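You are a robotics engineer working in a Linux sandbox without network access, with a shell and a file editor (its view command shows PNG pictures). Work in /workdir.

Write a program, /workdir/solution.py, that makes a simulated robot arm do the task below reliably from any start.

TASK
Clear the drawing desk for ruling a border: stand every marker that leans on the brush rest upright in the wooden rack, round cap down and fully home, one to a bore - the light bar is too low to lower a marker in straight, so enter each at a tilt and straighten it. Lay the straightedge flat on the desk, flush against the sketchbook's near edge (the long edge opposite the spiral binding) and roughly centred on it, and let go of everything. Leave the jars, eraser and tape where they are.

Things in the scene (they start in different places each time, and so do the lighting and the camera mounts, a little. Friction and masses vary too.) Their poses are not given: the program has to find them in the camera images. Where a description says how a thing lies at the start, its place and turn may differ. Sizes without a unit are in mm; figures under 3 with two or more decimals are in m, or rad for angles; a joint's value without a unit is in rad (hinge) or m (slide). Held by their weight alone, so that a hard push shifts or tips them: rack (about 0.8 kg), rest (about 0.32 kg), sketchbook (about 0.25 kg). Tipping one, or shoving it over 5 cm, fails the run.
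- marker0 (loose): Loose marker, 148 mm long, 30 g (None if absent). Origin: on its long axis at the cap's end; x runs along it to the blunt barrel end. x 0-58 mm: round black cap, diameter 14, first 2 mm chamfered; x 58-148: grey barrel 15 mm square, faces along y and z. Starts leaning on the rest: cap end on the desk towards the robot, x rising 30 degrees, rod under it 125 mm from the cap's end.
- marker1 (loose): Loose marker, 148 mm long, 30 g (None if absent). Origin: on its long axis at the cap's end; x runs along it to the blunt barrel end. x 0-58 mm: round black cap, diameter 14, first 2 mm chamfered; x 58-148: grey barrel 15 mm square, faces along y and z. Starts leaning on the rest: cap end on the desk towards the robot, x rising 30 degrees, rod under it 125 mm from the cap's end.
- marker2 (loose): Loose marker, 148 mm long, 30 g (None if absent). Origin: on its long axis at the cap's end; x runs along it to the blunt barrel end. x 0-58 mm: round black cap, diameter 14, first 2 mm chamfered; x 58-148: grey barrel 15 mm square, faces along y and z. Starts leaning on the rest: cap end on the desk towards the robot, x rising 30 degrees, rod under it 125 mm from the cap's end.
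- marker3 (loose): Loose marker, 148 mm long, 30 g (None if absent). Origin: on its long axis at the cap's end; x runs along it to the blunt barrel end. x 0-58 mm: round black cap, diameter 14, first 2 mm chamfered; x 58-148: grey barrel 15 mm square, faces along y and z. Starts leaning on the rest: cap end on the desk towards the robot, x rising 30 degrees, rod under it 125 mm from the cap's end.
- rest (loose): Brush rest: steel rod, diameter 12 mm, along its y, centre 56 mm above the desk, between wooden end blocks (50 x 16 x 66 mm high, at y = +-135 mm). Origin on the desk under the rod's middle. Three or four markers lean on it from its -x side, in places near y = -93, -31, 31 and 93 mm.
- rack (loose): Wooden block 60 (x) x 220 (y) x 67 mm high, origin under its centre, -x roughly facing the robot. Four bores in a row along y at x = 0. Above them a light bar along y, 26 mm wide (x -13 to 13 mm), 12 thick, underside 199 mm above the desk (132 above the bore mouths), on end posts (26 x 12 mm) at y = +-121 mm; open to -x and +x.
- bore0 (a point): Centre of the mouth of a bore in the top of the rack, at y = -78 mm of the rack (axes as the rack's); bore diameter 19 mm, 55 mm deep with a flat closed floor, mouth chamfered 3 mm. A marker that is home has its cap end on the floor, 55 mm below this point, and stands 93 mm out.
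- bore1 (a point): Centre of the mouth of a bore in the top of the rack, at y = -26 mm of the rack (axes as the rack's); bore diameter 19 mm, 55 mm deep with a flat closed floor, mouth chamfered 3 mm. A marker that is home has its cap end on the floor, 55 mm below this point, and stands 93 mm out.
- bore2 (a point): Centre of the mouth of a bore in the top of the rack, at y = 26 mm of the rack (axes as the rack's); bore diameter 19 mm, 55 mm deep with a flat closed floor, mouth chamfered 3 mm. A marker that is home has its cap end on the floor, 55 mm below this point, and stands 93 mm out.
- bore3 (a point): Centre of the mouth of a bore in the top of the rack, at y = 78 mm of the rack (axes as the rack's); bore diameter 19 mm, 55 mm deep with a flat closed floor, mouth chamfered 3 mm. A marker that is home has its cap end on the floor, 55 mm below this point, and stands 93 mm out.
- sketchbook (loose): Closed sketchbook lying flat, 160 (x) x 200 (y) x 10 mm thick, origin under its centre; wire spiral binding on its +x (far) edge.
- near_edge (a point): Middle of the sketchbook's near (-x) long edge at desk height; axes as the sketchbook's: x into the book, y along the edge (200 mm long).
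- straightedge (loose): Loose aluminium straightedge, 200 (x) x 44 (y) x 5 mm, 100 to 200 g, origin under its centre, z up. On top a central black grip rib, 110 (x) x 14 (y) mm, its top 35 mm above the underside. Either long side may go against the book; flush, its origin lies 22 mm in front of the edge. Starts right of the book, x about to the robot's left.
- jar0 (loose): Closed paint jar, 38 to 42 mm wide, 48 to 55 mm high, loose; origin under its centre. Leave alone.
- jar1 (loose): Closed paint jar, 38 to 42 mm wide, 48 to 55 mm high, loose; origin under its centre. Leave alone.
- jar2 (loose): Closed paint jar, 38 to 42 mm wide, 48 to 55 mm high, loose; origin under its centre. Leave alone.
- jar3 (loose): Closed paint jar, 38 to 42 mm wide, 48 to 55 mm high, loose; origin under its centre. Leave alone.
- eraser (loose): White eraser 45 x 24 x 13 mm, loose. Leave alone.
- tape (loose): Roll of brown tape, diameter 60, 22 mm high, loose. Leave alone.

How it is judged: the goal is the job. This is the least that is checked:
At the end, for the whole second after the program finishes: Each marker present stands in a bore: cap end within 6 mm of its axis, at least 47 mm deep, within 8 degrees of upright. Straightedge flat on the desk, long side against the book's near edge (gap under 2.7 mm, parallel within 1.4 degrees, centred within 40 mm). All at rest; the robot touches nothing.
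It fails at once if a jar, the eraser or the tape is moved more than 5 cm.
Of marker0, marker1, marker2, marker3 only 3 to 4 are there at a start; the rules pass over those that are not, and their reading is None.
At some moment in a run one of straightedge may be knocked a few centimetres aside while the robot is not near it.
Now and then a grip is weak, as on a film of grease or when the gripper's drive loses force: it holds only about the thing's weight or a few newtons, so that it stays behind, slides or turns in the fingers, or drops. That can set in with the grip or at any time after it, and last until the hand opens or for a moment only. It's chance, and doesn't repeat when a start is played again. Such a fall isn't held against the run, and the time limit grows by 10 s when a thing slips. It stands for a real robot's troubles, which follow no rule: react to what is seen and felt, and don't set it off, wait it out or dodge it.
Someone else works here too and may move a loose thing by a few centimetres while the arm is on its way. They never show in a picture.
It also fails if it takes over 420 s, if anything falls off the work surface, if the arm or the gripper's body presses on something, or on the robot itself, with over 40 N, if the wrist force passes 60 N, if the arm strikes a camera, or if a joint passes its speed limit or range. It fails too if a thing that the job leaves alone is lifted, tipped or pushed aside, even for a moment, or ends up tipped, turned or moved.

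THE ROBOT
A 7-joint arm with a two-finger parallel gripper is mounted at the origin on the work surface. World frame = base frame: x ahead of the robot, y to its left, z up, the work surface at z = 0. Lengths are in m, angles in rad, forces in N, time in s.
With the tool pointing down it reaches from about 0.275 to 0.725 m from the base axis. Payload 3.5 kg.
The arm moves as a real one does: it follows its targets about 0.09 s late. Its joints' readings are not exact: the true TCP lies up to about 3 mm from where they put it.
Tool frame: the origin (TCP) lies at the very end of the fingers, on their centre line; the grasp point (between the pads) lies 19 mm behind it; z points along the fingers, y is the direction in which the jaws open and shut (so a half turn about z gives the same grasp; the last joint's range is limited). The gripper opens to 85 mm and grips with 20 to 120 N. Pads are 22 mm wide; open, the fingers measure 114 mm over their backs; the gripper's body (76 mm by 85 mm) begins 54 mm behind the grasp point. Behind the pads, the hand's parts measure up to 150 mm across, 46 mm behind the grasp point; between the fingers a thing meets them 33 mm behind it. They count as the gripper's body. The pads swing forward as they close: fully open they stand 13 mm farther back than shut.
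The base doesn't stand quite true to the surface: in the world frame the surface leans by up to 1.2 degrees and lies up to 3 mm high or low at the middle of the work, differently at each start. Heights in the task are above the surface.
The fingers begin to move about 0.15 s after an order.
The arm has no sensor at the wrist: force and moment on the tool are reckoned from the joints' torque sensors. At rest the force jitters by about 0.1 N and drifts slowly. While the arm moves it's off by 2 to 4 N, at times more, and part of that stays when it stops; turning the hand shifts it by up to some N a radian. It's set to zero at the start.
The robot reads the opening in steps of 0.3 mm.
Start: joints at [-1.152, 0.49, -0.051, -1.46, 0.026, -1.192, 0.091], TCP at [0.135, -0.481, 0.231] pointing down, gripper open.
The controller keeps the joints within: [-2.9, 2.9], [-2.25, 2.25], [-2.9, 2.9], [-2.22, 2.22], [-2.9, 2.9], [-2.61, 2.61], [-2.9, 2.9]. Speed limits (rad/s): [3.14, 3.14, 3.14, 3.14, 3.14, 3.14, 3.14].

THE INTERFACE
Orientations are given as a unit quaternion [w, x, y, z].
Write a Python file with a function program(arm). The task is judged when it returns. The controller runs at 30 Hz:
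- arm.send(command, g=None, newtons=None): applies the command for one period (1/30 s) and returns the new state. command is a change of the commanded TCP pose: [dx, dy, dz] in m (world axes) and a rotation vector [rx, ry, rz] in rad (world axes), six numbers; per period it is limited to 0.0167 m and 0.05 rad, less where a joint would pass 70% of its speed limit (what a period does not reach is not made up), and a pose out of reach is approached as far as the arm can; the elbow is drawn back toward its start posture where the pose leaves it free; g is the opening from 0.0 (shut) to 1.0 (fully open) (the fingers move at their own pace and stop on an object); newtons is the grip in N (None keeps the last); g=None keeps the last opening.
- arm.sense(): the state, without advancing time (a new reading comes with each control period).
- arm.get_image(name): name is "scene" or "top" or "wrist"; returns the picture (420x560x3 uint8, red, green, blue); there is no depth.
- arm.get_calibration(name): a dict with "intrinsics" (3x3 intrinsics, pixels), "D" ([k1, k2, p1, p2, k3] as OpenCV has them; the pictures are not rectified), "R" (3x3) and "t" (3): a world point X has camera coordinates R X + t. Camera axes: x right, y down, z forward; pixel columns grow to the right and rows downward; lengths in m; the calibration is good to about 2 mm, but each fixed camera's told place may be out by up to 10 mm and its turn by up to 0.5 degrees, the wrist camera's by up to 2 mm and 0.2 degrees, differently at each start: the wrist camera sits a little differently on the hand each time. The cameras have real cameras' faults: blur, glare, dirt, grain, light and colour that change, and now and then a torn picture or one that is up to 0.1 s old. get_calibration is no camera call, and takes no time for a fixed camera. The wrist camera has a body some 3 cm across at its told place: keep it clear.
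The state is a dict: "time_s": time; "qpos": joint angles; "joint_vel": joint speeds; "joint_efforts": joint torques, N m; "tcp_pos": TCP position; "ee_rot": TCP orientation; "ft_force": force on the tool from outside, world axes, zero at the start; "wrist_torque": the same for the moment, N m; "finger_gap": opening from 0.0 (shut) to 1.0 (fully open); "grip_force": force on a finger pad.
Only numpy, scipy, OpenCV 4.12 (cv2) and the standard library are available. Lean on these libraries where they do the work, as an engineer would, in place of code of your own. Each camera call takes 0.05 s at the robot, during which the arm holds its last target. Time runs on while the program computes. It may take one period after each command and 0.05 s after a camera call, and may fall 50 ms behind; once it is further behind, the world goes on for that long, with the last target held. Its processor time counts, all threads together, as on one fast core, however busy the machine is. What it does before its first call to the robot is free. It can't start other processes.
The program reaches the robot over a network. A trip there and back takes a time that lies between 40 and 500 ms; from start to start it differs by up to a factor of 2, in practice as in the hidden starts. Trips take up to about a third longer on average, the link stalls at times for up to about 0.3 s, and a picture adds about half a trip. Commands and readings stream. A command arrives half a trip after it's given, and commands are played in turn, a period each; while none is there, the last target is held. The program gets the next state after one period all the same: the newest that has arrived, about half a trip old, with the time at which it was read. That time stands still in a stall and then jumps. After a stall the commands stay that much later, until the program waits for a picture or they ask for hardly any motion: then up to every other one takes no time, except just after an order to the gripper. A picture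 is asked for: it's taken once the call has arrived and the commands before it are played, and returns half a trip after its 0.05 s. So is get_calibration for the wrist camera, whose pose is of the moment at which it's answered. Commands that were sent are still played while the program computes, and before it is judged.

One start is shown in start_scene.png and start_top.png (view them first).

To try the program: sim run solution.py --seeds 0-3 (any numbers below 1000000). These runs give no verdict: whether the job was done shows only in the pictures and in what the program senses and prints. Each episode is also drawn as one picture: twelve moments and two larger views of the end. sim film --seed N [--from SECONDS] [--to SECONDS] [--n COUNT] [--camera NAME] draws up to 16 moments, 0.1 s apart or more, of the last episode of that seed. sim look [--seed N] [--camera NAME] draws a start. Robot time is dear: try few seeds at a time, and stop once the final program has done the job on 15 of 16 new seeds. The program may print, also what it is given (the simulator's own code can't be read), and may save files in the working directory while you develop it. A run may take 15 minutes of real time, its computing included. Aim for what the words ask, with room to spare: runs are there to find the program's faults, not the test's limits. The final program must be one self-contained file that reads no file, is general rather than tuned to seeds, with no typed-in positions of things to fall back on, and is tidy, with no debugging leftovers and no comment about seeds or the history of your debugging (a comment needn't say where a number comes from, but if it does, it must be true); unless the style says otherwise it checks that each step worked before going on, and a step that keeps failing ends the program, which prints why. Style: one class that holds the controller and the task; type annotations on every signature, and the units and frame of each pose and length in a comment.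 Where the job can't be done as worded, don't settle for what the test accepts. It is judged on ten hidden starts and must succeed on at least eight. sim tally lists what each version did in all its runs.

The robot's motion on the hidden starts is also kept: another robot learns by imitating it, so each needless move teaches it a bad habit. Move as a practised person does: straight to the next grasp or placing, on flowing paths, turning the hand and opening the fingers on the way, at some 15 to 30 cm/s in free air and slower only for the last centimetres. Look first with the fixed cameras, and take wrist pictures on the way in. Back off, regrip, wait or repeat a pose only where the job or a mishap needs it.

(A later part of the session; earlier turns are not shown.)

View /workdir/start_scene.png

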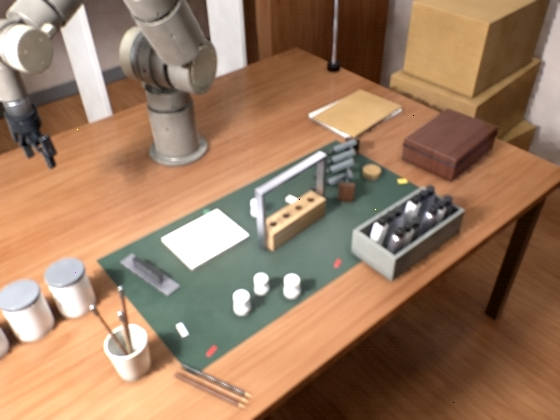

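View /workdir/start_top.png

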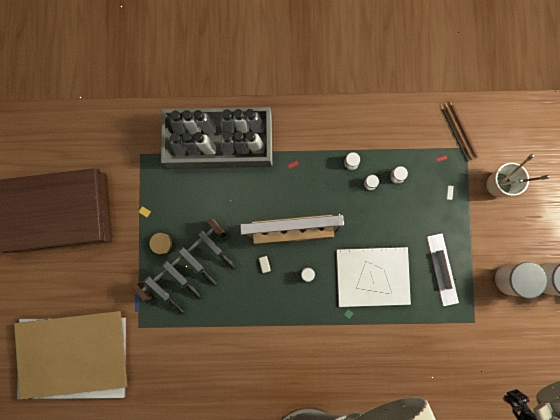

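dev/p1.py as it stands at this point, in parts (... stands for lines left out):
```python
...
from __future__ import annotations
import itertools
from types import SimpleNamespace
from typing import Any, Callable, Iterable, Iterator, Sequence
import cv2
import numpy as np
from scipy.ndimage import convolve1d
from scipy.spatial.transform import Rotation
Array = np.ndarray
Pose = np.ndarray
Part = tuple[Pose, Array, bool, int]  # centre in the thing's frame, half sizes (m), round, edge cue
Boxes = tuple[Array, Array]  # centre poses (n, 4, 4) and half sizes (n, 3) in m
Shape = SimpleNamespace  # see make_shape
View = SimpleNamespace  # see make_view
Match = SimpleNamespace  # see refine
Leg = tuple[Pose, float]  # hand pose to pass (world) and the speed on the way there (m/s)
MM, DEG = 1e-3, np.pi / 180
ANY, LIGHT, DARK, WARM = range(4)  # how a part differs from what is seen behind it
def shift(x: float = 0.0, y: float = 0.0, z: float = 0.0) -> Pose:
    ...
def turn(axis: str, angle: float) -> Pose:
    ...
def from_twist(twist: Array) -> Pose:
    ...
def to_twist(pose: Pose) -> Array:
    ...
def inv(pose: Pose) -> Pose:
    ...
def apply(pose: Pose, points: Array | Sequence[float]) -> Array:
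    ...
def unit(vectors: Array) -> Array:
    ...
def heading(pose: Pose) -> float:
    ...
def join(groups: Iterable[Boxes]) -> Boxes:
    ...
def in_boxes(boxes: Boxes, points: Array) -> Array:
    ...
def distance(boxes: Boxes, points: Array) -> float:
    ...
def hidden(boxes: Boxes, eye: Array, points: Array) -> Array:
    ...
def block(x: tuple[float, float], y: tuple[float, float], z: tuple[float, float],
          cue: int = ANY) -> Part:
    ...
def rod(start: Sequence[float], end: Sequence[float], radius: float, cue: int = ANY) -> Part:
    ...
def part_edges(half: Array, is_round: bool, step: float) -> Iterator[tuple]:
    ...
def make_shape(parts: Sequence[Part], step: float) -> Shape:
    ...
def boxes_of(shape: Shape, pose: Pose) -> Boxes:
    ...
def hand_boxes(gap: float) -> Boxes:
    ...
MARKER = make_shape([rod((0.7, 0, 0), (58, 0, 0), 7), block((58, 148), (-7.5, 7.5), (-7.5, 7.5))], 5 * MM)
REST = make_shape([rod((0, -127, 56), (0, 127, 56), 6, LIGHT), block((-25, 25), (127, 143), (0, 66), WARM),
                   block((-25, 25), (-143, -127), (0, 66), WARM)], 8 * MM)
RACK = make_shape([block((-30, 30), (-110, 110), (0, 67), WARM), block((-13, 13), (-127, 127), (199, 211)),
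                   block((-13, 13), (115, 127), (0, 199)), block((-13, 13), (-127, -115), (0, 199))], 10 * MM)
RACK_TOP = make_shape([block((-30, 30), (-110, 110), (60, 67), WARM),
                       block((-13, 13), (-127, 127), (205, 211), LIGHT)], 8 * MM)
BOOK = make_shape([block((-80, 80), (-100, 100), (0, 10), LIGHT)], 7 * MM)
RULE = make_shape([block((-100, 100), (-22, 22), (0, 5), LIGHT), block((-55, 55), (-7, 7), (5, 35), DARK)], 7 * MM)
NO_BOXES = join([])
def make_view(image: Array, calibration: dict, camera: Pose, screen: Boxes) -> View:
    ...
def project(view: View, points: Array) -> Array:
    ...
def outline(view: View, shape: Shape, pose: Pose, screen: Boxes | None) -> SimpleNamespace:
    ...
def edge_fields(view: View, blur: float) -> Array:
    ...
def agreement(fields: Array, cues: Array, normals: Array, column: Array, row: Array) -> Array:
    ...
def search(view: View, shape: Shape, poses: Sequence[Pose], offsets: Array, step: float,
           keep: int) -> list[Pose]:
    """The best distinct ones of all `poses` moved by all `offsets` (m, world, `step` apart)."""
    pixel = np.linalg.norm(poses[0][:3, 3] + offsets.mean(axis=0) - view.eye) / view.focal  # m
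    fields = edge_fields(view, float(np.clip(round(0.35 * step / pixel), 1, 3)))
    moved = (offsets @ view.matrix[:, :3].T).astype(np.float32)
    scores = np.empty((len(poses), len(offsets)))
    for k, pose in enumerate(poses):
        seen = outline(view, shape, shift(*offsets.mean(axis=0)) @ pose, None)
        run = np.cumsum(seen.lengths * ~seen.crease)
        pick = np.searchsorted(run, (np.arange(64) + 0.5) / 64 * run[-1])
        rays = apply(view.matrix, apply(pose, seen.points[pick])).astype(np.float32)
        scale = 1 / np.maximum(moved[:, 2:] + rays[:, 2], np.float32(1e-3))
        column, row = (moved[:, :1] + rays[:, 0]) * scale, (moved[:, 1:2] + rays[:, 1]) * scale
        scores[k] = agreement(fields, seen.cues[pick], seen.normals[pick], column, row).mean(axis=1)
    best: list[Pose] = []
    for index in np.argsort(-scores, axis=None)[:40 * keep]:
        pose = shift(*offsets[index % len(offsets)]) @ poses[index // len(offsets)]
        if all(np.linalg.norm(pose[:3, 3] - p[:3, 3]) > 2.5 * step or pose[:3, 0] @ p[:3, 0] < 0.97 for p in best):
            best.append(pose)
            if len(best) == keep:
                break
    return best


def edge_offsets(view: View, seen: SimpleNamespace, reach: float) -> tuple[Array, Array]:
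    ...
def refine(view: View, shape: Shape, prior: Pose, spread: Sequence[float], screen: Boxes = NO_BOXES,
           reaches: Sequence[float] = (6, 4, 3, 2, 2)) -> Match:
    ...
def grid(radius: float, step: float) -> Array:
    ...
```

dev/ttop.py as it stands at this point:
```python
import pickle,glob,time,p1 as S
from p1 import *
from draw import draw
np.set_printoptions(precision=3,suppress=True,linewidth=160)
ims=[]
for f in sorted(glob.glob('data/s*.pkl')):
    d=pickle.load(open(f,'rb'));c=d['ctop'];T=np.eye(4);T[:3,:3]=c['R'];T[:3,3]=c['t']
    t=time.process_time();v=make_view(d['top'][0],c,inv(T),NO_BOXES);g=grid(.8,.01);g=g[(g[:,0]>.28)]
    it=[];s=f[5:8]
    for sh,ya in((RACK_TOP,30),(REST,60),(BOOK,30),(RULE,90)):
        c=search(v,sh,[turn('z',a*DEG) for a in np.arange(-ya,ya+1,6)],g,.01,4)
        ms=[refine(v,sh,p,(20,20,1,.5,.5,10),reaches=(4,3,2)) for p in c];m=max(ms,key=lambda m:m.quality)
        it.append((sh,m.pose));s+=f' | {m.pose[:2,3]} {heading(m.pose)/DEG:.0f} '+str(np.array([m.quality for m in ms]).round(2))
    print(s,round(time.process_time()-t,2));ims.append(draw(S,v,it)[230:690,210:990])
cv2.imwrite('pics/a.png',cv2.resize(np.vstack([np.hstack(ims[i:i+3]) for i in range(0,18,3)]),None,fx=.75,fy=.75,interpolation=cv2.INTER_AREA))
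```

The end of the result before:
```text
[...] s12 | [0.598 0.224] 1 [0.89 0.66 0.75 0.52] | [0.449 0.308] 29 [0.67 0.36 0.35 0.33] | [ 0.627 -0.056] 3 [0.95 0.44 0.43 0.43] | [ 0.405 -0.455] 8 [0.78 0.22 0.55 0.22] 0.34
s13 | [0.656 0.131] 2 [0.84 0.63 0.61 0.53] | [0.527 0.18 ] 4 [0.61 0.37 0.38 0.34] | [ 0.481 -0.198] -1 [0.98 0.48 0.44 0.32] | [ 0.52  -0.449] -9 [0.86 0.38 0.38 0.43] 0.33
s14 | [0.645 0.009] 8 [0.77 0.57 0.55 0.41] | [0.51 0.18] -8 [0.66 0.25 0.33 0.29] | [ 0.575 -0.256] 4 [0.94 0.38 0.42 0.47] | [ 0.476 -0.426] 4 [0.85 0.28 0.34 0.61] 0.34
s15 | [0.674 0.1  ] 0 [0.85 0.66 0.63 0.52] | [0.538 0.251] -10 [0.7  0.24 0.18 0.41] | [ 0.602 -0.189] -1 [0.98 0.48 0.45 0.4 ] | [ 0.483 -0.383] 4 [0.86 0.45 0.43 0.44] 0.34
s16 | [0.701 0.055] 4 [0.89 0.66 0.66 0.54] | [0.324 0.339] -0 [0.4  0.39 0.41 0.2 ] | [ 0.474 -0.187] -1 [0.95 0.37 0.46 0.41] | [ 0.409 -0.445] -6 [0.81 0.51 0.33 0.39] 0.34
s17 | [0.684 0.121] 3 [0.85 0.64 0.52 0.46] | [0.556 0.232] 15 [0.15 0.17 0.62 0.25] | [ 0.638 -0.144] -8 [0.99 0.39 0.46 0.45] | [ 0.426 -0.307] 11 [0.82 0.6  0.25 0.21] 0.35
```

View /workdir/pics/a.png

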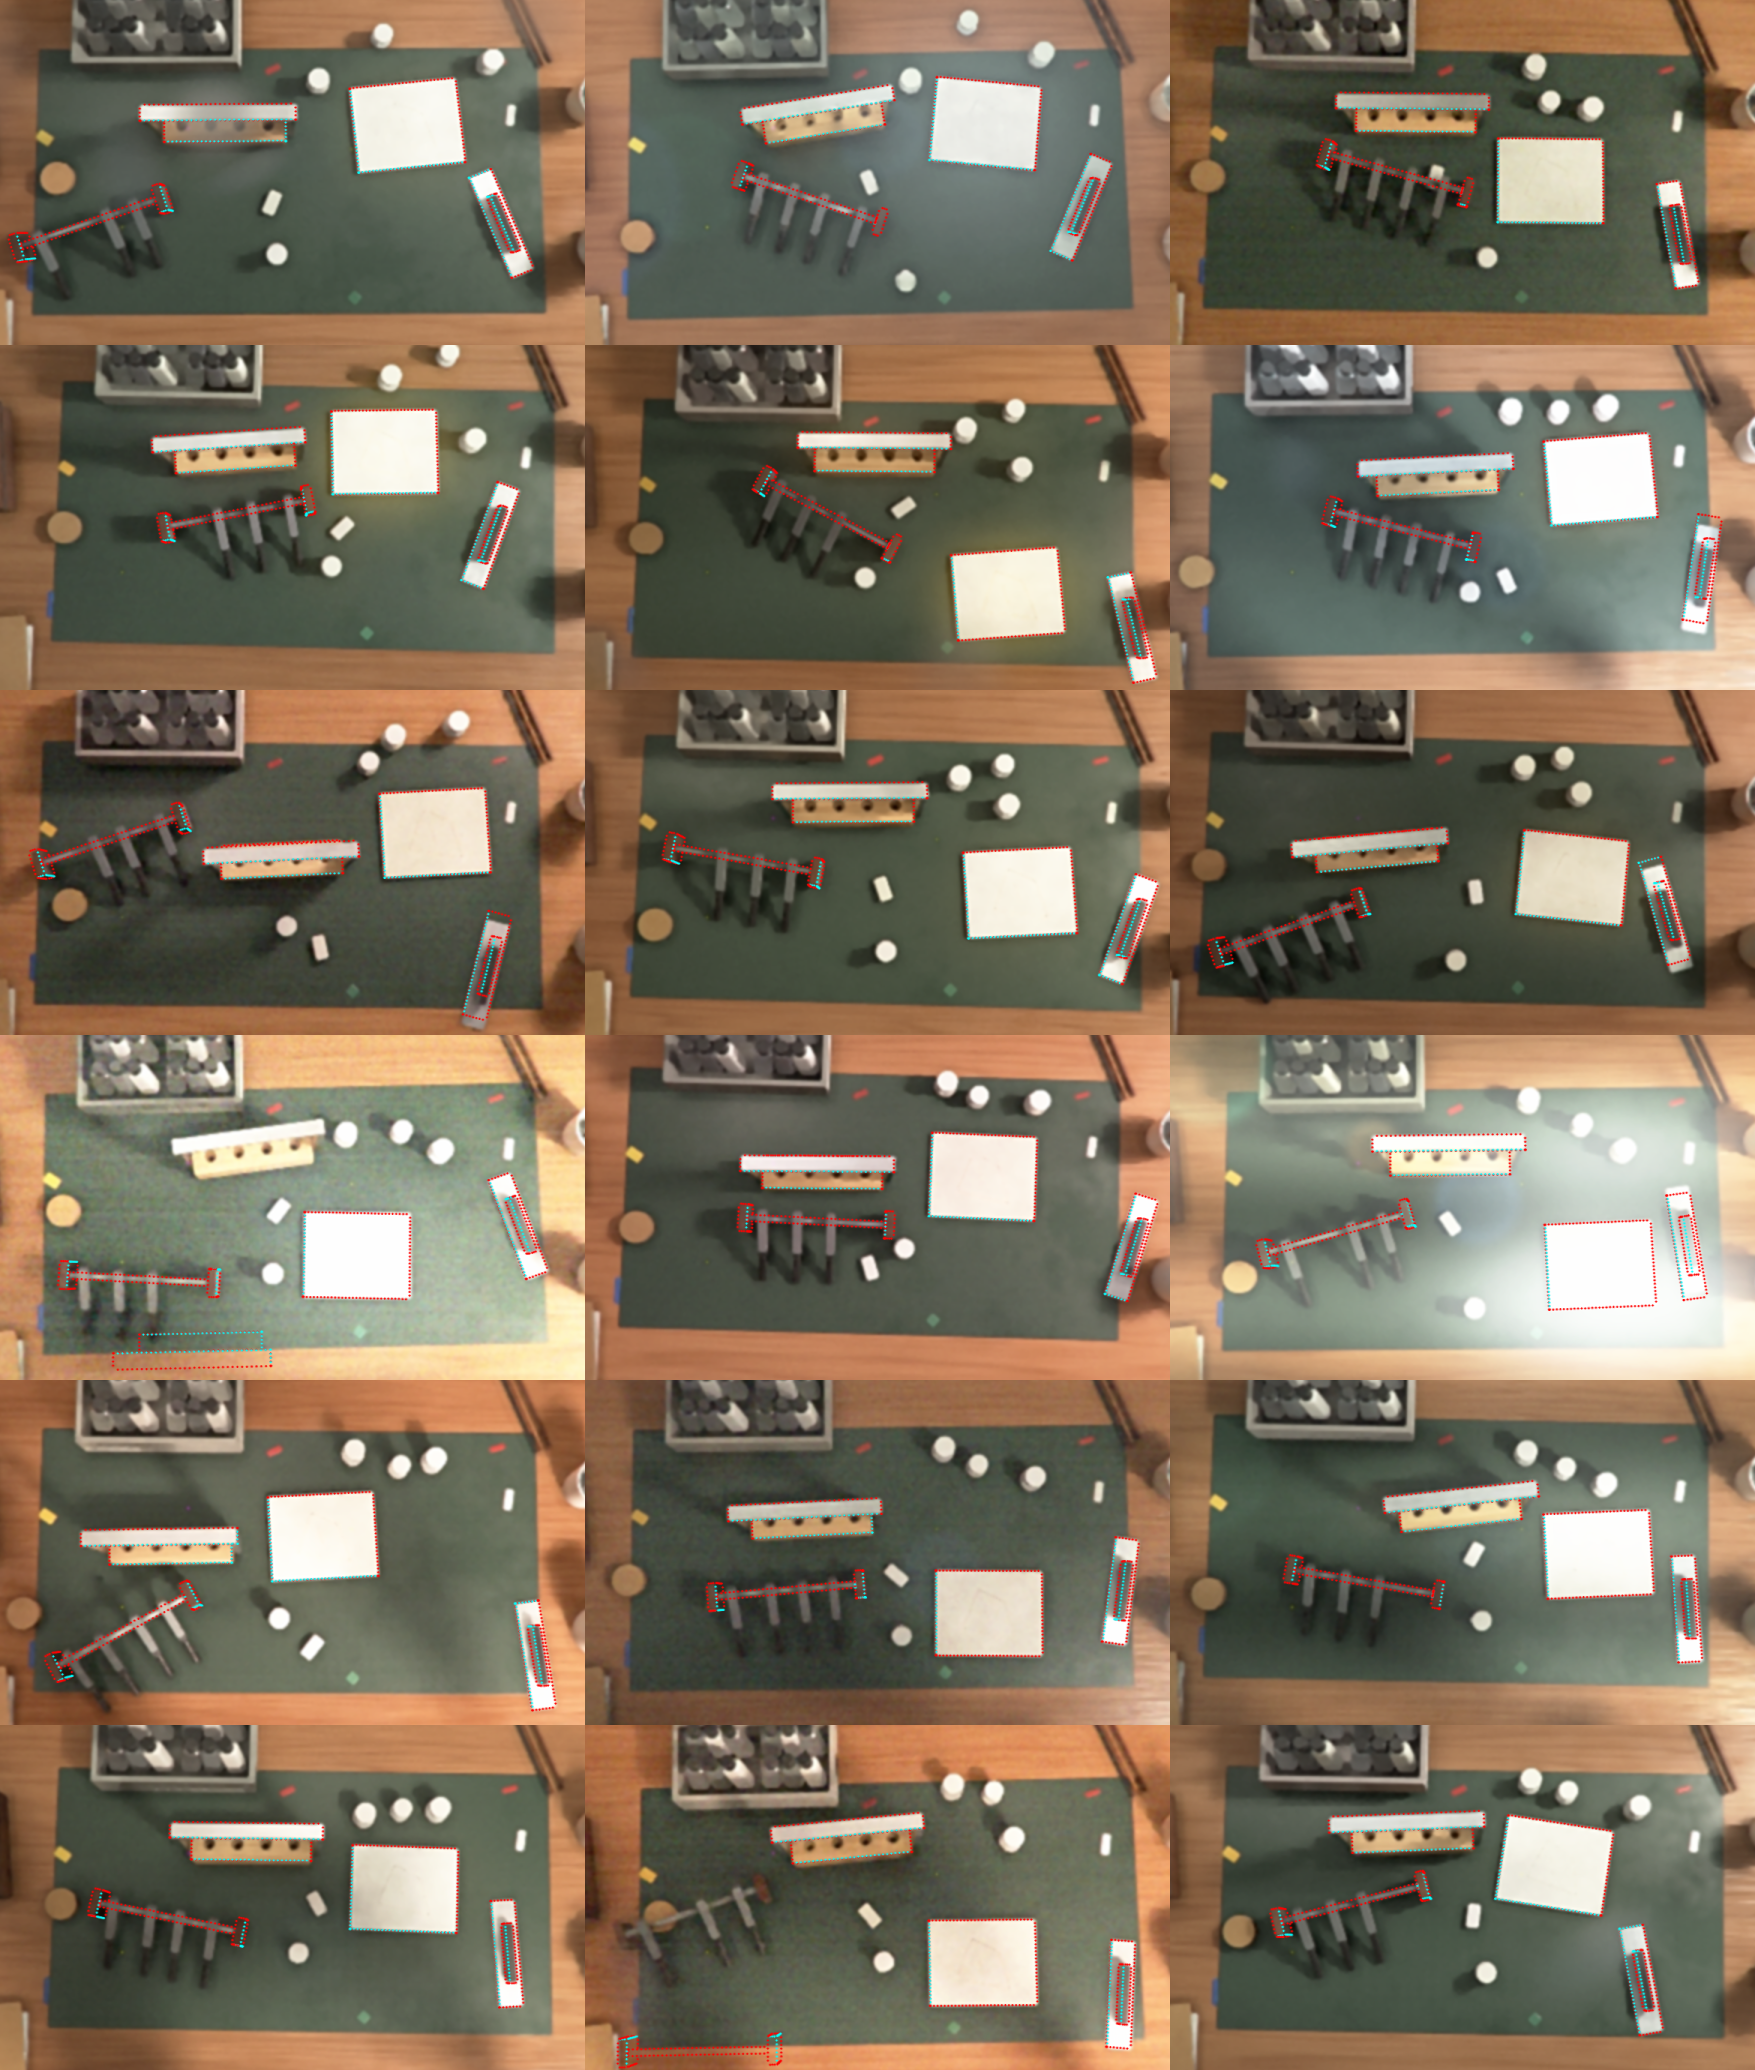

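```bash
cd /workdir; cat > dev/p2.py <<'E'


def placed(shape: Shape, pose: Pose) -> Shape:
    """A shape re-expressed in the frame in which it has the given pose."""
    turned = {name: getattr(shape, name) @ pose[:3, :3].T for name in ("tangents", "face_a", "face_b")}
    return SimpleNamespace(**{**vars(shape), **turned, "frames": pose @ shape.frames,
                              "points": apply(pose, shape.points)})


def locate(view: View, shape: Shape, near: Pose, radius: float, swing: float, spread: Sequence[float],
           screen: Boxes = NO_BOXES) -> Match:
    """Find a thing on the desk within `radius` (m) and `swing` (rad) of the pose `near`."""
    poses = [near @ turn("z", a) for a in np.linspace(-swing, swing, 2 * round(swing / (2.5 * DEG)) + 1)]
    found = search(view, shape, poses, grid(radius, 4 * MM) @ near[:3, :3].T, 4 * MM, 2)
    return best_of(refine(view, shape, pose, spread, screen) for pose in found)


def best_of(matches: Iterable[Match]) -> Match:
    return max(matches, key=lambda match: match.quality)


# ---------------------------------------------------------------- motion

PERIOD = 1 / 30
FAST, MEDIUM, SLOW = 0.27, 0.12, 0.06  # m/s: in free air, close to things, in contact
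START_JOINTS = np.array([-1.152, 0.49, -0.051, -1.46, 0.026, -1.192, 0.091])
JOINT_LIMITS = np.array([2.9, 2.25, 2.9, 2.22, 2.9, 2.61, 2.9])
# Each joint's axis and sign, and the link after it (m, the joint's frame), fitted to the arm's readings.
LINKS = [("z", 1, shift(0, 0.1194, 0.3447)), ("y", 1, shift(z=0.4167)), ("z", 1, shift(y=-0.0993)),
         ("y", -1, shift(z=0.3311)), ("z", 1, shift(y=-0.0761)), ("y", -1, shift(z=0.3611)),
         ("z", 1, turn("z", np.pi))]
ELBOW_PULL = np.array([0, 1, 1, 1, 1, 1, 0]) * 0.02  # share of the way to the start posture per period
DOWN = turn("x", np.pi)  # the hand pointing down, its camera on the +x side


def trajectory(start: Pose, legs: Sequence[Leg]) -> Array:
    """Hand poses (world), one per period, along the legs, with smooth ends and rounded corners."""
    poses = np.array([start] + [pose for pose, _ in legs])
    rotations = Rotation.from_matrix(poses[:, :3, :3])
    quats = rotations.as_quat()
    quats[1:] *= np.cumprod(np.where((quats[1:] * quats[:-1]).sum(axis=1) < 0, -1, 1))[:, None]
    speeds = np.array([speed for _, speed in legs])
    spans = np.maximum(np.linalg.norm(np.diff(poses[:, :3, 3], axis=0), axis=1) / speeds,
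                       (rotations[1:] * rotations[:-1].inv()).magnitude() / np.minimum(5 * speeds, 1.0))
    times = np.r_[0, np.cumsum(spans + 1e-6)]
    window = np.hanning(15)
    ticks = np.arange(-6, times[-1] / PERIOD + 7) * PERIOD
    track = np.column_stack([np.interp(ticks, times, c) for c in np.c_[poses[:, :3, 3], quats].T])
    track = convolve1d(track, window / window.sum(), axis=0, mode="nearest")
    path = np.tile(np.eye(4), (len(track), 1, 1))
    path[:, :3, 3], path[:, :3, :3] = track[:, :3], Rotation.from_quat(track[:, 3:]).as_matrix()
    return path


def motion(start: Pose, end: Pose) -> Array:
    """The command (m and rad, world axes) that takes the hand from one pose to another."""
    return np.r_[end[:3, 3] - start[:3, 3], cv2.Rodrigues(end[:3, :3] @ start[:3, :3].T)[0].ravel()]


def kinematics(joints: Array) -> tuple[Pose, Array]:
    """The hand's pose and Jacobian (world) at the given joint angles."""
    pose, origins, axes = np.eye(4), np.empty((7, 3)), np.empty((7, 3))
    for k, (axis, sign, link) in enumerate(LINKS):
        origins[k], axes[k] = pose[:3, 3], sign * pose[:3, "xyz".index(axis)]
        pose = pose @ turn(axis, sign * joints[k]) @ link
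    return pose, np.c_[np.cross(axes, pose[:3, 3] - origins), axes].T


def rehearse(joints: Array, path: Array) -> tuple[Array, float]:
    """The joints at the end of a path, and how near (rad) they come to a limit or a straight elbow."""
    room, stride = np.inf, 4
    for goal in path[::-stride][::-1]:
        for pull in (stride, 0):
            pose, jacobian = kinematics(joints)
            drift = pull * ELBOW_PULL * (START_JOINTS - joints)
            error = motion(pose, goal) - jacobian @ drift
            joints = joints + drift + jacobian.T @ np.linalg.solve(jacobian @ jacobian.T + 1e-4 * np.eye(6), error)
        room = min(room, np.min(JOINT_LIMITS - np.abs(joints)), -0.3 - joints[3])
        if room < -0.2:
            break
    return joints, float(room)


def box_points(boxes: Boxes) -> Array:
    """Corners, edge middles and face middles (m) of boxes."""
    lattice = np.array(list(itertools.product((-1, 0, 1), repeat=3)))
    return np.concatenate([apply(frame, lattice * half) for frame, half in zip(*boxes)])


# ---------------------------------------------------------------- the task

BORES = [shift(0, y * MM, 67 * MM) for y in (-78, -26, 26, 78)]  # mouths in the rack's frame, right to left
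BORE_DEPTH = 55 * MM
# Way into a bore: depth of the cap's end (mm), tilt towards the robot (degrees), speed (m/s).
# The barrel's end stays in front of the light bar until it is low enough to swing in under it.
ENTRY = [(-22, 13, FAST), (-6, 12.5, MEDIUM), (6, 12, SLOW), (15, 11, SLOW), (20, 8.5, SLOW), (25, 4.5, SLOW),
         (32, 1, SLOW), (53.5, 0, SLOW)]
GRIP_ALONG = 85 * MM  # from the cap's end: on the barrel, near the centre of mass
GRIP_DEPTH = 12 * MM  # how far the fingertips reach past the marker's axis
LEAN = shift(-73.6 * MM, 0, 5.1 * MM) @ turn("y", -30 * DEG)  # a leaning marker, from the desk under its grip
LEANING = placed(MARKER, LEAN)
LEAN_PLACE = -41.4 * MM  # x of that point of the desk in the rest's frame
RULE_GRIP = shift(z=16 * MM) @ DOWN  # the hand in the straightedge's frame
FLUSH = shift(x=-102 * MM) @ turn("z", np.pi / 2)  # the straightedge in the book's frame when flush
FULL_GAP, OPEN_GAP, RELEASE_GAP, HOLD_GAP = 85 * MM, 32 * MM, 24 * MM, 15 * MM
GRIP_FORCE = 20.0  # light, so that a thing slides in the fingers before anything is overloaded
ON_DESK = 10, 10, 3, 0.5, 0.5, 5  # spread (mm, degrees) of a thing that stands on the desk
FIXED_HEIGHT = 10, 10, 0.2, 0.1, 0.1, 5  # the same where the picture says little about its height
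ATTEMPTS = 4


def marker_grip(angle: float, along: float = GRIP_ALONG) -> Pose:
    """The hand in a marker's frame, its fingers at `angle` (rad) to the direction of the cap."""
    return shift(x=along) @ turn("y", np.pi / 2 - angle) @ DOWN @ shift(z=GRIP_DEPTH)


def in_bore(depth: float, tilt: float, yaw: float) -> Pose:
    """A marker in a bore's frame, the part of it that is inside centred (m, rad)."""
    middle = min(depth, depth / 2 + MM)
    return shift(z=-middle) @ turn("y", -tilt) @ turn("z", yaw) @ turn("y", -np.pi / 2) @ shift(x=middle - depth)


class DeskClearer:
    """Drives the arm and does the task. A step that keeps failing raises RuntimeError."""

    def __init__(self, arm: Any) -> None:
        self.arm = arm
        self.state: dict = arm.sense()
        self.lens: dict = arm.get_calibration("wrist")
        self.state = arm.sense()
        self.target: Pose = self.hand()  # the commanded hand pose, world
        self.camera: Pose = inv(self.hand()) @ self.camera_pose(self.lens)  # wrist camera, tool frame
        self.trail: list[Pose] = []  # hand poses (world) of the last move
        # Normal equations for the desk's plane z = a x + b y + c (m, world), starting from level.
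        self.desk_matrix: Array = np.zeros((3, 3))
        self.desk_vector: Array = np.zeros(3)
        self.note_desk(shift(x=0.5), 4 * MM, 1 * DEG)
        self.rack = self.rest = self.book = self.rule = np.eye(4)  # last seen poses, world
        self.waiting: list[Pose] = []  # markers on the rest, world, right to left
        self.standing: dict[int, Pose] = {}  # markers that are home, by bore, in the rack's frame

    # ------------------------------------------------------------ controller

    def hand(self) -> Pose:
        """The measured hand pose, world."""
        pose = shift(*self.state["tcp_pos"])
        pose[:3, :3] = Rotation.from_quat(self.state["ee_rot"], scalar_first=True).as_matrix()
        return pose

    def gap(self) -> float:
        """The measured opening, m."""
        return self.state["finger_gap"] * FULL_GAP

    def holding(self) -> bool:
        return 11 * MM < self.gap() < 19 * MM

    def step(self, pose: Pose, gap: float | None = None) -> None:
        """Command a hand pose (world), and perhaps an opening (m), for one period."""
        self.state = self.arm.send(motion(self.target, pose), None if gap is None else gap / FULL_GAP,
                                   None if gap is None else GRIP_FORCE)
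        self.target = pose

    def move(self, legs: Sequence[Leg], gap: float | None = None, gap_at: float = 0.0,
             carrying: bool = False, force_limit: float = 20.0) -> bool:
        """Run along the legs, ordering an opening (m) `gap_at` s into the move (negative: before its
        end). Stops and returns False at an unexpected force (N) or if what is carried is lost."""
        path = trajectory(self.target, legs)
        order = min(round(gap_at / PERIOD), len(path) - 1) % len(path)
        forces = [self.state["ft_force"]] * 3
        self.trail = [self.target]
        for k, pose in enumerate(path):
            self.step(pose, gap if k == order else None)
            self.trail.append(pose)
            forces.append(self.state["ft_force"])
            if np.linalg.norm(np.mean(forces[-3:], axis=0) - np.median(forces[-45:], axis=0)) > force_limit:
                return False
            if carrying and self.gap() < 9 * MM:
                for ahead in (1, 2, 3, 4):  # brake along the path
                    self.step(self.target @ from_twist(
                        to_twist(inv(self.target) @ path[min(k + ahead, len(path) - 1)]) * 0.6))
                return False
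        return True

    def wait_for(self, done: Callable[[], bool], limit: float) -> bool:
        """Hold still until `done` or for `limit` s."""
        for _ in range(round(limit / PERIOD)):
            if done():
                return True
            self.step(self.target)
        return done()

    def grasp(self, legs: Sequence[Leg]) -> bool:
        """Move onto a thing, close the fingers as the hand arrives, and tell whether it is held."""
        if not self.move(legs, gap=0.0, gap_at=-0.15, force_limit=12):
            return False
        self.wait_for(lambda: self.state["grip_force"] > 0.5 * GRIP_FORCE or self.gap() < 9 * MM
                      or self.holding() and self.gap() < HOLD_GAP + MM, 1.5)
        return self.holding()

    def release(self, gap: float) -> None:
        """Open to `gap` (m) and wait for the fingers to come off the thing."""
        self.step(self.target, gap)
        self.wait_for(lambda: self.gap() > HOLD_GAP + 3 * MM, 0.4)

    # ------------------------------------------------------------ looking

    @staticmethod
    def camera_pose(calibration: dict) -> Pose:
        """A camera's pose, world."""
        extrinsics = shift(*calibration["t"])
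        extrinsics[:3, :3] = calibration["R"]
        return inv(extrinsics)

    def top_view(self) -> View:
        calibration = self.arm.get_calibration("top")
        return make_view(self.arm.get_image("top"), calibration, self.camera_pose(calibration), NO_BOXES)

    def wrist_view(self, settle: float = 0.17) -> View:
        """A wrist picture after `settle` s at rest. Moves that follow count from the measured pose."""
        self.wait_for(lambda: False, settle)
        image = self.arm.get_image("wrist")
        self.state = self.arm.sense()
        self.target = self.hand()
        frames, halves = hand_boxes(self.gap())
        fingers = self.target @ frames[3:], halves[3:] + MM
        return make_view(image, self.lens, self.target @ self.camera, fingers)

    def note_desk(self, pose: Pose, height_error: float = 1.5 * MM, tilt_error: float = 0.6 * DEG) -> None:
        """Add the pose (world) of a thing that stands on the desk to the estimate of its plane."""
        rows = np.array([[pose[0, 3], pose[1, 3], 1], [1, 0, 0], [0, 1, 0]])
        weighted = rows.T / np.array([height_error, tilt_error, tilt_error]) ** 2
        self.desk_matrix += weighted @ rows
        self.desk_vector += weighted @ [pose[2, 3], -pose[0, 2], -pose[1, 2]]

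    def on_desk(self, pose: Pose) -> Pose:
        """The pose (world) flat on the desk with the same place and heading."""
        a, b, c = np.linalg.solve(self.desk_matrix, self.desk_vector)
        x, y = pose[:2, 3]
        return from_twist(np.array([x, y, a * x + b * y + c, b, -a, 0])) @ turn("z", heading(pose))

    def candidates(self, view: View, shape: Shape, swing: float, keep: int) -> list[Match]:
        """Likely poses of a thing anywhere in reach, heading within `swing` (rad) of straight ahead."""
        area = grid(0.78, 6 * MM)
        poses = [turn("z", a) for a in np.arange(-swing, swing + DEG, 4 * DEG)]
        return [refine(view, shape, pose, FIXED_HEIGHT, reaches=(4, 2, 2))
                for pose in search(view, shape, poses, area[area[:, 0] > 0.33], 6 * MM, keep)]

    def leaning_markers(self, view: View, rest: Pose, slack: float) -> list[Match]:
        """Fits of markers (the pose LEAN counts from) that lean on the rest, best first."""
        poses = [rest @ shift(x=LEAN_PLACE) @ turn("z", a * DEG) for a in (-8, -4, 0, 4, 8)]
        offsets = np.array([(x, y, 0) for x in np.arange(-slack, slack + MM, 2 * MM)
                            for y in np.arange(-0.12, 0.121, 2 * MM)]) @ rest[:3, :3].T
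        found = search(view, LEANING, poses, offsets, 2 * MM, 5, apart=25 * MM)
        matches = [refine(view, LEANING, pose, FIXED_HEIGHT, reaches=(3, 2, 2)) for pose in found]
        return sorted(matches, key=lambda match: -match.quality)

    def survey(self) -> None:
        """Find everything in the top camera's picture."""
        for _ in range(ATTEMPTS):
            view = self.top_view()
            rack = best_of(self.candidates(view, RACK_TOP, 24 * DEG, 3))
            rests = [(match, self.leaning_markers(view, match.pose, 2 * MM)[:3])
                     for match in self.candidates(view, REST, 48 * DEG, 5)]
            rest, markers = max(rests, key=lambda r: r[0].quality + np.mean([m.quality for m in r[1]]))
            if rack.quality > 0.45 and rest.quality > 0.2 and markers[1].quality > 0.2:
                self.rack, self.rest = rack.pose, rest.pose
                self.waiting = [match.pose @ LEAN for match in markers]
                self.waiting.sort(key=lambda pose: (inv(self.rest) @ pose)[1, 3])
                return
        raise RuntimeError("the rack or the rest with its markers is not in the top picture")

    def see_rest(self) -> bool:
        """Update the rest and the markers on it from a wrist picture."""
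        view = self.wrist_view()
        rest = locate(view, REST, self.on_desk(self.rest), 55 * MM, 12 * DEG, ON_DESK)
        if rest.quality < 0.25:
            return False
        markers = [m.pose @ LEAN for m in self.leaning_markers(view, rest.pose, 8 * MM) if m.quality > 0.4]
        rest = refine(view, REST, self.on_desk(rest.pose), ON_DESK, join(boxes_of(MARKER, m) for m in markers))
        self.note_desk(rest.pose)
        base = self.on_desk(rest.pose)
        base[2, 3] = rest.pose[2, 3]
        seen = [m.pose @ LEAN for m in self.leaning_markers(view, base, 8 * MM) if m.quality > 0.4 and m.share > 0.4]
        earlier = [base @ inv(self.rest) @ pose for pose in self.waiting]
        unseen = [pose for pose in earlier if outline(view, MARKER, pose, NO_BOXES).share < 0.7
                  and all(np.linalg.norm(pose[:3, 3] - other[:3, 3]) > 25 * MM for other in seen)]
        self.rest = base
        self.waiting = sorted(seen + unseen, key=lambda pose: (inv(base) @ pose)[1, 3])
        return True

    def see_rack(self, view: View, marker: Pose, radius: float) -> bool:
        """Update the rack, within `radius` (m) of where it was, past the held marker (world)."""
        screen = join(boxes_of(MARKER, pose) for pose in [marker] + [self.rack @ p for p in self.standing.values()])
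        rack = locate(view, RACK, self.on_desk(self.rack), radius, radius * 4, ON_DESK, screen)
        if rack.quality < 0.3:
            return False
        self.rack = rack.pose
        return True

    def see_held(self, view: View, grip: Pose, screen: Boxes = NO_BOXES) -> Pose | None:
        """The hand's pose in the frame of the held marker, which was `grip`; None if it is not seen."""
        pivot = self.target @ shift(z=-GRIP_DEPTH)
        shape = placed(MARKER, shift(z=GRIP_DEPTH) @ inv(grip))
        match = refine(view, shape, pivot, (2, 2, 2, 0.2, 1.5, 0.2), screen)
        if match.quality < 0.3:
            return None
        return grip @ shift(z=-GRIP_DEPTH) @ inv(match.pose) @ self.target

    # ------------------------------------------------------------ planning

    def obstacles(self, without: Pose | None = None) -> list[tuple[Shape, Pose]]:
        """The shapes and poses (world) of what the hand must keep clear of."""
        markers = self.waiting + [self.rack @ pose for pose in self.standing.values()]
        return [(RACK, self.rack), (REST, self.rest)] + [(MARKER, pose) for pose in markers if pose is not without]

    @staticmethod
    def clearance(path: Array, gap: float, things: Sequence[tuple[Shape, Pose]]) -> float:
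        """Least distance (m) between the things and the hand, open by `gap` (m), along a path."""
        hand = hand_boxes(gap)
        corners = box_points(hand)
        boxes = join(boxes_of(shape, pose) for shape, pose in things)
        points = np.concatenate([apply(pose, shape.points) for shape, pose in things])
        least = 1.0
        for pose in path[::-5]:
            local = apply(inv(pose), points)
            local = local[(np.abs(local[:, :2] - [0.025, 0]) < 0.085).all(axis=1) & (local[:, 2] < 0.015)]
            least = min(least, distance(hand, local), distance(boxes, apply(pose, corners)))
        return least

    def route(self, start: Pose, goal: Pose) -> list[Leg]:
        """Legs through free air between two hand poses (world), passing in front of the rack."""
        line = apply(inv(self.rack), np.linspace(start[:3, 3], goal[:3, 3], 20))
        if not np.any((line[:, 0] > -0.075) & (np.abs(line[:, 1]) < 0.21)):
            return [(goal, FAST)]
        legs = [(shift(*self.rack[:3, 0] * (-0.11 - x)) @ pose, FAST)
                for pose, x in ((start, line[0, 0]), (goal, line[-1, 0])) if x > -0.075]
        return legs + [(goal, FAST)]

    def rack_lookout(self, bore: int, yaw: float) -> Pose:
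        """The hand pose (world) on the way to a bore from which the wrist camera sees the whole rack."""
        return self.rack @ BORES[bore] @ turn("z", yaw) @ shift(-0.11, 0, 0.12) @ turn("y", -35 * DEG) @ DOWN

    def entry(self, grip: Pose, bore: int, yaws: tuple[float, float]) -> list[Leg]:
        """Legs that put a held marker home; the hand's yaw (rad, rack's frame) goes from one value
        to the other while the marker is straightened."""
        return [(self.rack @ BORES[bore] @ in_bore(depth * MM, tilt * DEG, np.interp(depth, (15, 53), yaws)) @ grip,
                 speed) for depth, tilt, speed in ENTRY]

    def plan_entry(self, start: Pose, joints: Array, grip: Pose, without: Pose | None) -> SimpleNamespace:
        """Choose the hand's yaw for the next free bore, coming from the hand pose `start` (world).
        Swinging the hand to the left gives the elbow room where the rack is close to the base."""
        bore = min(set(range(len(BORES))) - set(self.standing))
        things, plans = self.obstacles(without), []
        for first, last in ((0, 0), (-12, -6), (-22, -6), (-22, -16), (-32, -8), (-32, -20), (-40, -28), (-40, -14)):
            yaws = first * DEG, last * DEG
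            legs = self.entry(grip, bore, yaws)
            lookout = self.rack_lookout(bore, yaws[0])
            approach = [] if without is None else [(lookout, FAST)]
            room = rehearse(joints, trajectory(start, approach + legs))[1]
            margin = room / 0.03
            if margin > 0:
                path = trajectory(legs[0][0], legs[1:])
                margin = min(margin, self.clearance(path, HOLD_GAP, things) / (4 * MM),
                             self.clearance(path[-1:], RELEASE_GAP, things) / (3 * MM))
            plans.append(SimpleNamespace(margin=margin, bore=bore, legs=legs, lookout=lookout))
            if margin >= 1:
                break
        return max(plans, key=lambda plan: plan.margin)

    def plan_pick(self, marker: Pose) -> SimpleNamespace:
        """Choose the angle at which to take a marker (world), so that it can also be put home."""
        things, plans = self.obstacles(marker), []
        for angle in (60, 54, 66, 48, 72):
            grip = marker_grip(angle * DEG)
            goal = marker @ grip
            legs = [(goal @ shift(z=-0.045), FAST), (goal @ shift(z=-0.012), MEDIUM), (goal, SLOW)]
            lift = [(shift(z=0.015) @ goal, MEDIUM), (shift(z=0.1) @ goal, FAST)]
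            path = trajectory(self.target, legs + lift)
            joints, room = rehearse(self.state["qpos"], path)
            plan = SimpleNamespace(margin=min(room / 0.03, self.clearance(path, OPEN_GAP, things) / (4 * MM)),
                                   grip=grip, legs=legs, lift=lift, lookout=None)
            if plan.margin > 0:
                entry = self.plan_entry(path[-1], joints, grip, marker)
                plan.margin, plan.lookout = min(plan.margin, entry.margin), entry.lookout
            plans.append(plan)
            if plan.margin >= 1:
                break
        return max(plans, key=lambda plan: plan.margin)

    # ------------------------------------------------------------ markers

    def way_out(self) -> list[Leg]:
        """Legs that draw the open hand back off whatever it is at."""
        return [(self.target @ shift(z=-0.025), MEDIUM), (self.target @ shift(z=-0.09), FAST)]

    def shelve_marker(self, departure: list[Leg]) -> None:
        marker = self.waiting[0]
        lookout = self.on_desk(marker) @ shift(0.055, 0, 0.13) @ DOWN
        start = departure[-1][0] if departure else self.target
        self.move(departure + self.route(start, lookout), OPEN_GAP, 0.6)
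        if not self.see_rest():
            raise RuntimeError("rest")
        marker = min(self.waiting, key=lambda pose: (inv(self.rest) @ pose)[1, 3])
        pick = self.plan_pick(marker)
        if pick.margin <= 0:
            raise RuntimeError("pick plan")
        if not self.grasp(pick.legs):
            raise RuntimeError("grasp")
        self.waiting = [pose for pose in self.waiting if pose is not marker]
        if not self.move(pick.lift + self.route(pick.lift[-1][0], pick.lookout), carrying=True):
            raise RuntimeError("carry")
        view = self.wrist_view()
        grip = self.see_held(view, pick.grip)
        if grip is None or not self.see_rack(view, self.target @ inv(grip), 55 * MM):
            raise RuntimeError("rack look")
        self.note_desk(self.rack)
        entry = self.plan_entry(self.target, self.state["qpos"], grip, None)
        if entry.margin <= 0:
            raise RuntimeError("entry plan")
        if not self.move(entry.legs, carrying=True, force_limit=10):
            raise RuntimeError("entry")
        view = self.wrist_view(0.07)
        self.see_rack(view, self.target @ inv(grip), 12 * MM)
        grip = self.see_held(view, grip, boxes_of(RACK, self.rack))
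        print("in bore", (inv(self.rack @ BORES[entry.bore]) @ self.target @ inv(grip))[:3, [0, 3]].T.round(4).ravel())
        self.release(RELEASE_GAP)
        self.standing[entry.bore] = BORES[entry.bore] @ in_bore(BORE_DEPTH, 0, 0)

    def lay_rule(self, departure: list[Leg]) -> None:
        view = self.top_view()
        self.book = best_of(self.candidates(view, BOOK, 24 * DEG, 2)).pose
        self.rule = best_of(self.candidates(view, RULE, 88 * DEG, 4)).pose
        lookout = self.on_desk(self.rule) @ shift(-0.02, 0, 0.13) @ DOWN
        self.move(departure + self.route(departure[-1][0], lookout), OPEN_GAP, 0.6)
        view = self.wrist_view()
        self.rule = locate(view, RULE, self.on_desk(self.rule), 55 * MM, 20 * DEG, ON_DESK).pose
        self.note_desk(self.rule)
        base = self.on_desk(self.rule)
        base[2, 3] = self.rule[2, 3]
        goal = base @ RULE_GRIP
        if not self.grasp([(goal @ shift(z=-0.045), FAST), (goal @ shift(z=-0.012), MEDIUM), (goal, SLOW)]):
            raise RuntimeError("rule grasp")
        side = turn("z", 0 if heading(base) > heading(self.book) else np.pi)
        lookout = self.on_desk(self.book) @ shift(-0.03, 0, 0.08) @ FLUSH @ side @ RULE_GRIP
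        self.move([(shift(z=0.015) @ goal, MEDIUM), (shift(z=0.08) @ goal, FAST), (lookout, FAST)], carrying=True)
        view = self.wrist_view()
        held = refine(view, RULE, self.target @ inv(RULE_GRIP), (3, 2, 1, 0.2, 0.5, 0.3))
        grip = inv(held.pose) @ self.target
        print("rule grip", to_twist(inv(RULE_GRIP) @ grip).round(4))
        self.book = locate(view, BOOK, self.on_desk(self.book), 55 * MM, 12 * DEG, ON_DESK, boxes_of(RULE, held.pose)).pose
        at = lambda x, z: self.on_desk(self.book @ shift(x=x * MM) @ FLUSH @ side) @ shift(z=z * MM) @ grip
        print(self.move([(at(-12, 25), FAST), (at(-8, 4), MEDIUM), (at(1.5, 2), 0.03), (at(1.5, 0), 0.02)], carrying=True, force_limit=10))
        self.release(OPEN_GAP)
        self.move(self.way_out())
        view = self.wrist_view()
        rule = refine(view, RULE, self.on_desk(self.book @ FLUSH), FIXED_HEIGHT)
        book = refine(view, BOOK, self.on_desk(self.book), FIXED_HEIGHT, boxes_of(RULE, rule.pose))
        print("flush", to_twist(inv(book.pose @ FLUSH) @ rule.pose).round(4))

    def run(self) -> None:
        self.survey()
        departure: list[Leg] = []
        while self.waiting:
            self.shelve_marker(departure)
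            departure = self.way_out()
        self.lay_rule(departure)


def program(arm: Any) -> None:
    try:
        DeskClearer(arm).run()
    except RuntimeError as error:
        print(f"Stopped: {error}")
E
python3 - <<'E'
s=open('/workdir/dev/p1.py').read()
s=s.replace('''           keep: int) -> list[Pose]:
    """The best distinct ones of all `poses` moved by all `offsets` (m, world, `step` apart)."""''','''           keep: int, apart: float = 15 * MM) -> list[Pose]:
    """The best of all `poses` moved by all `offsets` (m, world, on a grid of `step`) that lie
    `apart` (m) from each other or point another way."""''')
s=s.replace('''    for index in np.argsort(-scores, axis=None)[:40 * keep]:
        pose = shift(*offsets[index % len(offsets)]) @ poses[index // len(offsets)]
        if all(np.linalg.norm(pose[:3, 3] - p[:3, 3]) > 2.5 * step or pose[:3, 0] @ p[:3, 0] < 0.97 for p in best):
            best.append(pose)
            if len(best) == keep:
                break
    return best''','''    for _ in range(keep):
        k, index = np.unravel_index(scores.argmax(), scores.shape)
        best.append(shift(*offsets[index]) @ poses[k])
        alike = np.array(poses)[:, :3, 0] @ poses[k][:3, 0] > np.cos(20 * DEG)
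        scores[np.ix_(alike, np.linalg.norm(offsets - offsets[index], axis=1) < apart)] = -1
    return best''')
open('/workdir/solution.py','w').write(s+open('/workdir/dev/p2.py').read())
E
cat > dev/ttop.py <<'E'
import pickle,glob,time,sys;sys.path.insert(0,'.')
import solution as S
from solution import *
np.set_printoptions(precision=3,suppress=True,linewidth=160)
class A:
    def __init__(s,d):s.d=d
    def sense(s):return s.d['s']
    def get_calibration(s,n):return s.d.get('c'+n,s.d['ctop'])
    def get_image(s,n):return s.d[n][0]
L={}
for f in sorted(glob.glob('data/s*.pkl')):
    d=pickle.load(open(f,'rb'));D=DeskClearer(A(d));t=time.process_time()
    D.survey();t=time.process_time()-t;v=D.top_view()
    print(f[5:8],D.rack[:2,3],round(heading(D.rack)/DEG),D.rest[:2,3],round(heading(D.rest)/DEG),np.array([(inv(D.rest)@m)[1,3] for m in D.waiting]),np.array([m.quality for m in D.leaning_markers(v,D.rest,.002)]),np.array([m.quality for m in D.candidates(v,REST,48*DEG,5)]),round(t,2))
    L[f[5:8]]=(D.rack,D.rest,D.waiting)
pickle.dump(L,open('data/layouts.pkl','wb'))
E
export OMP_NUM_THREADS=1 OPENBLAS_NUM_THREADS=1; python3 dev/ttop.py
```

```text
s00 [0.682 0.116] 0 [0.508 0.363] 19 [-0.087 -0.036  0.09 ] [0.592 0.571 0.543 0.203 0.104] [0.353 0.346 0.277 0.237 0.157] 0.52
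s01 [0.689 0.115] 8 [0.541 0.141] -20 [-0.097  0.031  0.091] [0.622 0.611 0.601 0.582 0.14 ] [0.65  0.398 0.309 0.333 0.316] 0.53
s02 [0.703 0.084] 0 [0.597 0.12 ] -14 [-0.03   0.033  0.095] [0.584 0.535 0.469 0.404 0.138] [0.458 0.266 0.164 0.238 0.213] 0.56
s03 [0.687 0.125] 5 [0.577 0.119] 13 [-0.096 -0.028  0.035] [0.607 0.553 0.53  0.108 0.032] [0.561 0.3   0.329 0.301 0.246] 0.52
s04 [0.706 0.022] 0 [0.598 0.107] -27 [-0.026  0.038  0.098] [ 0.615  0.577  0.543  0.049 -0.034] [0.481 0.193 0.261 0.192 0.148] 0.52
s05 [0.656 0.042] 2 [0.562 0.108] -15 [-0.085  0.031  0.091] [0.645 0.606 0.574 0.567 0.022] [0.63  0.364 0.172 0.098 0.281] 0.52
s06 [0.601 0.01 ] 4 [0.632 0.322] 20 [-0.097 -0.024  0.029] [0.554 0.55  0.51  0.053 0.013] [0.43  0.19  0.18  0.2   0.145] 0.52
s07 [0.691 0.063] 2 [0.587 0.263] -8 [-0.092 -0.031  0.035] [0.632 0.629 0.619 0.044 0.033] [0.594 0.376 0.209 0.339 0.353] 0.52
s08 [0.609 0.142] 7 [0.465 0.298] 21 [-0.094 -0.035  0.089] [0.581 0.579 0.574 0.511 0.026] [0.648 0.376 0.36  0.14  0.265] 0.5
Traceback (most recent call last):
  File "/workdir/dev/ttop.py", line 13, in <module>
    D.survey();t=time.process_time()-t;v=D.top_view()
    ~~~~~~~~^^
  File "/workdir/solution.py", line 618, in survey
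    raise RuntimeError("the rack or the rest with its markers is not in the top picture")
RuntimeError: the rack or the rest with its markers is not in the top picture
```

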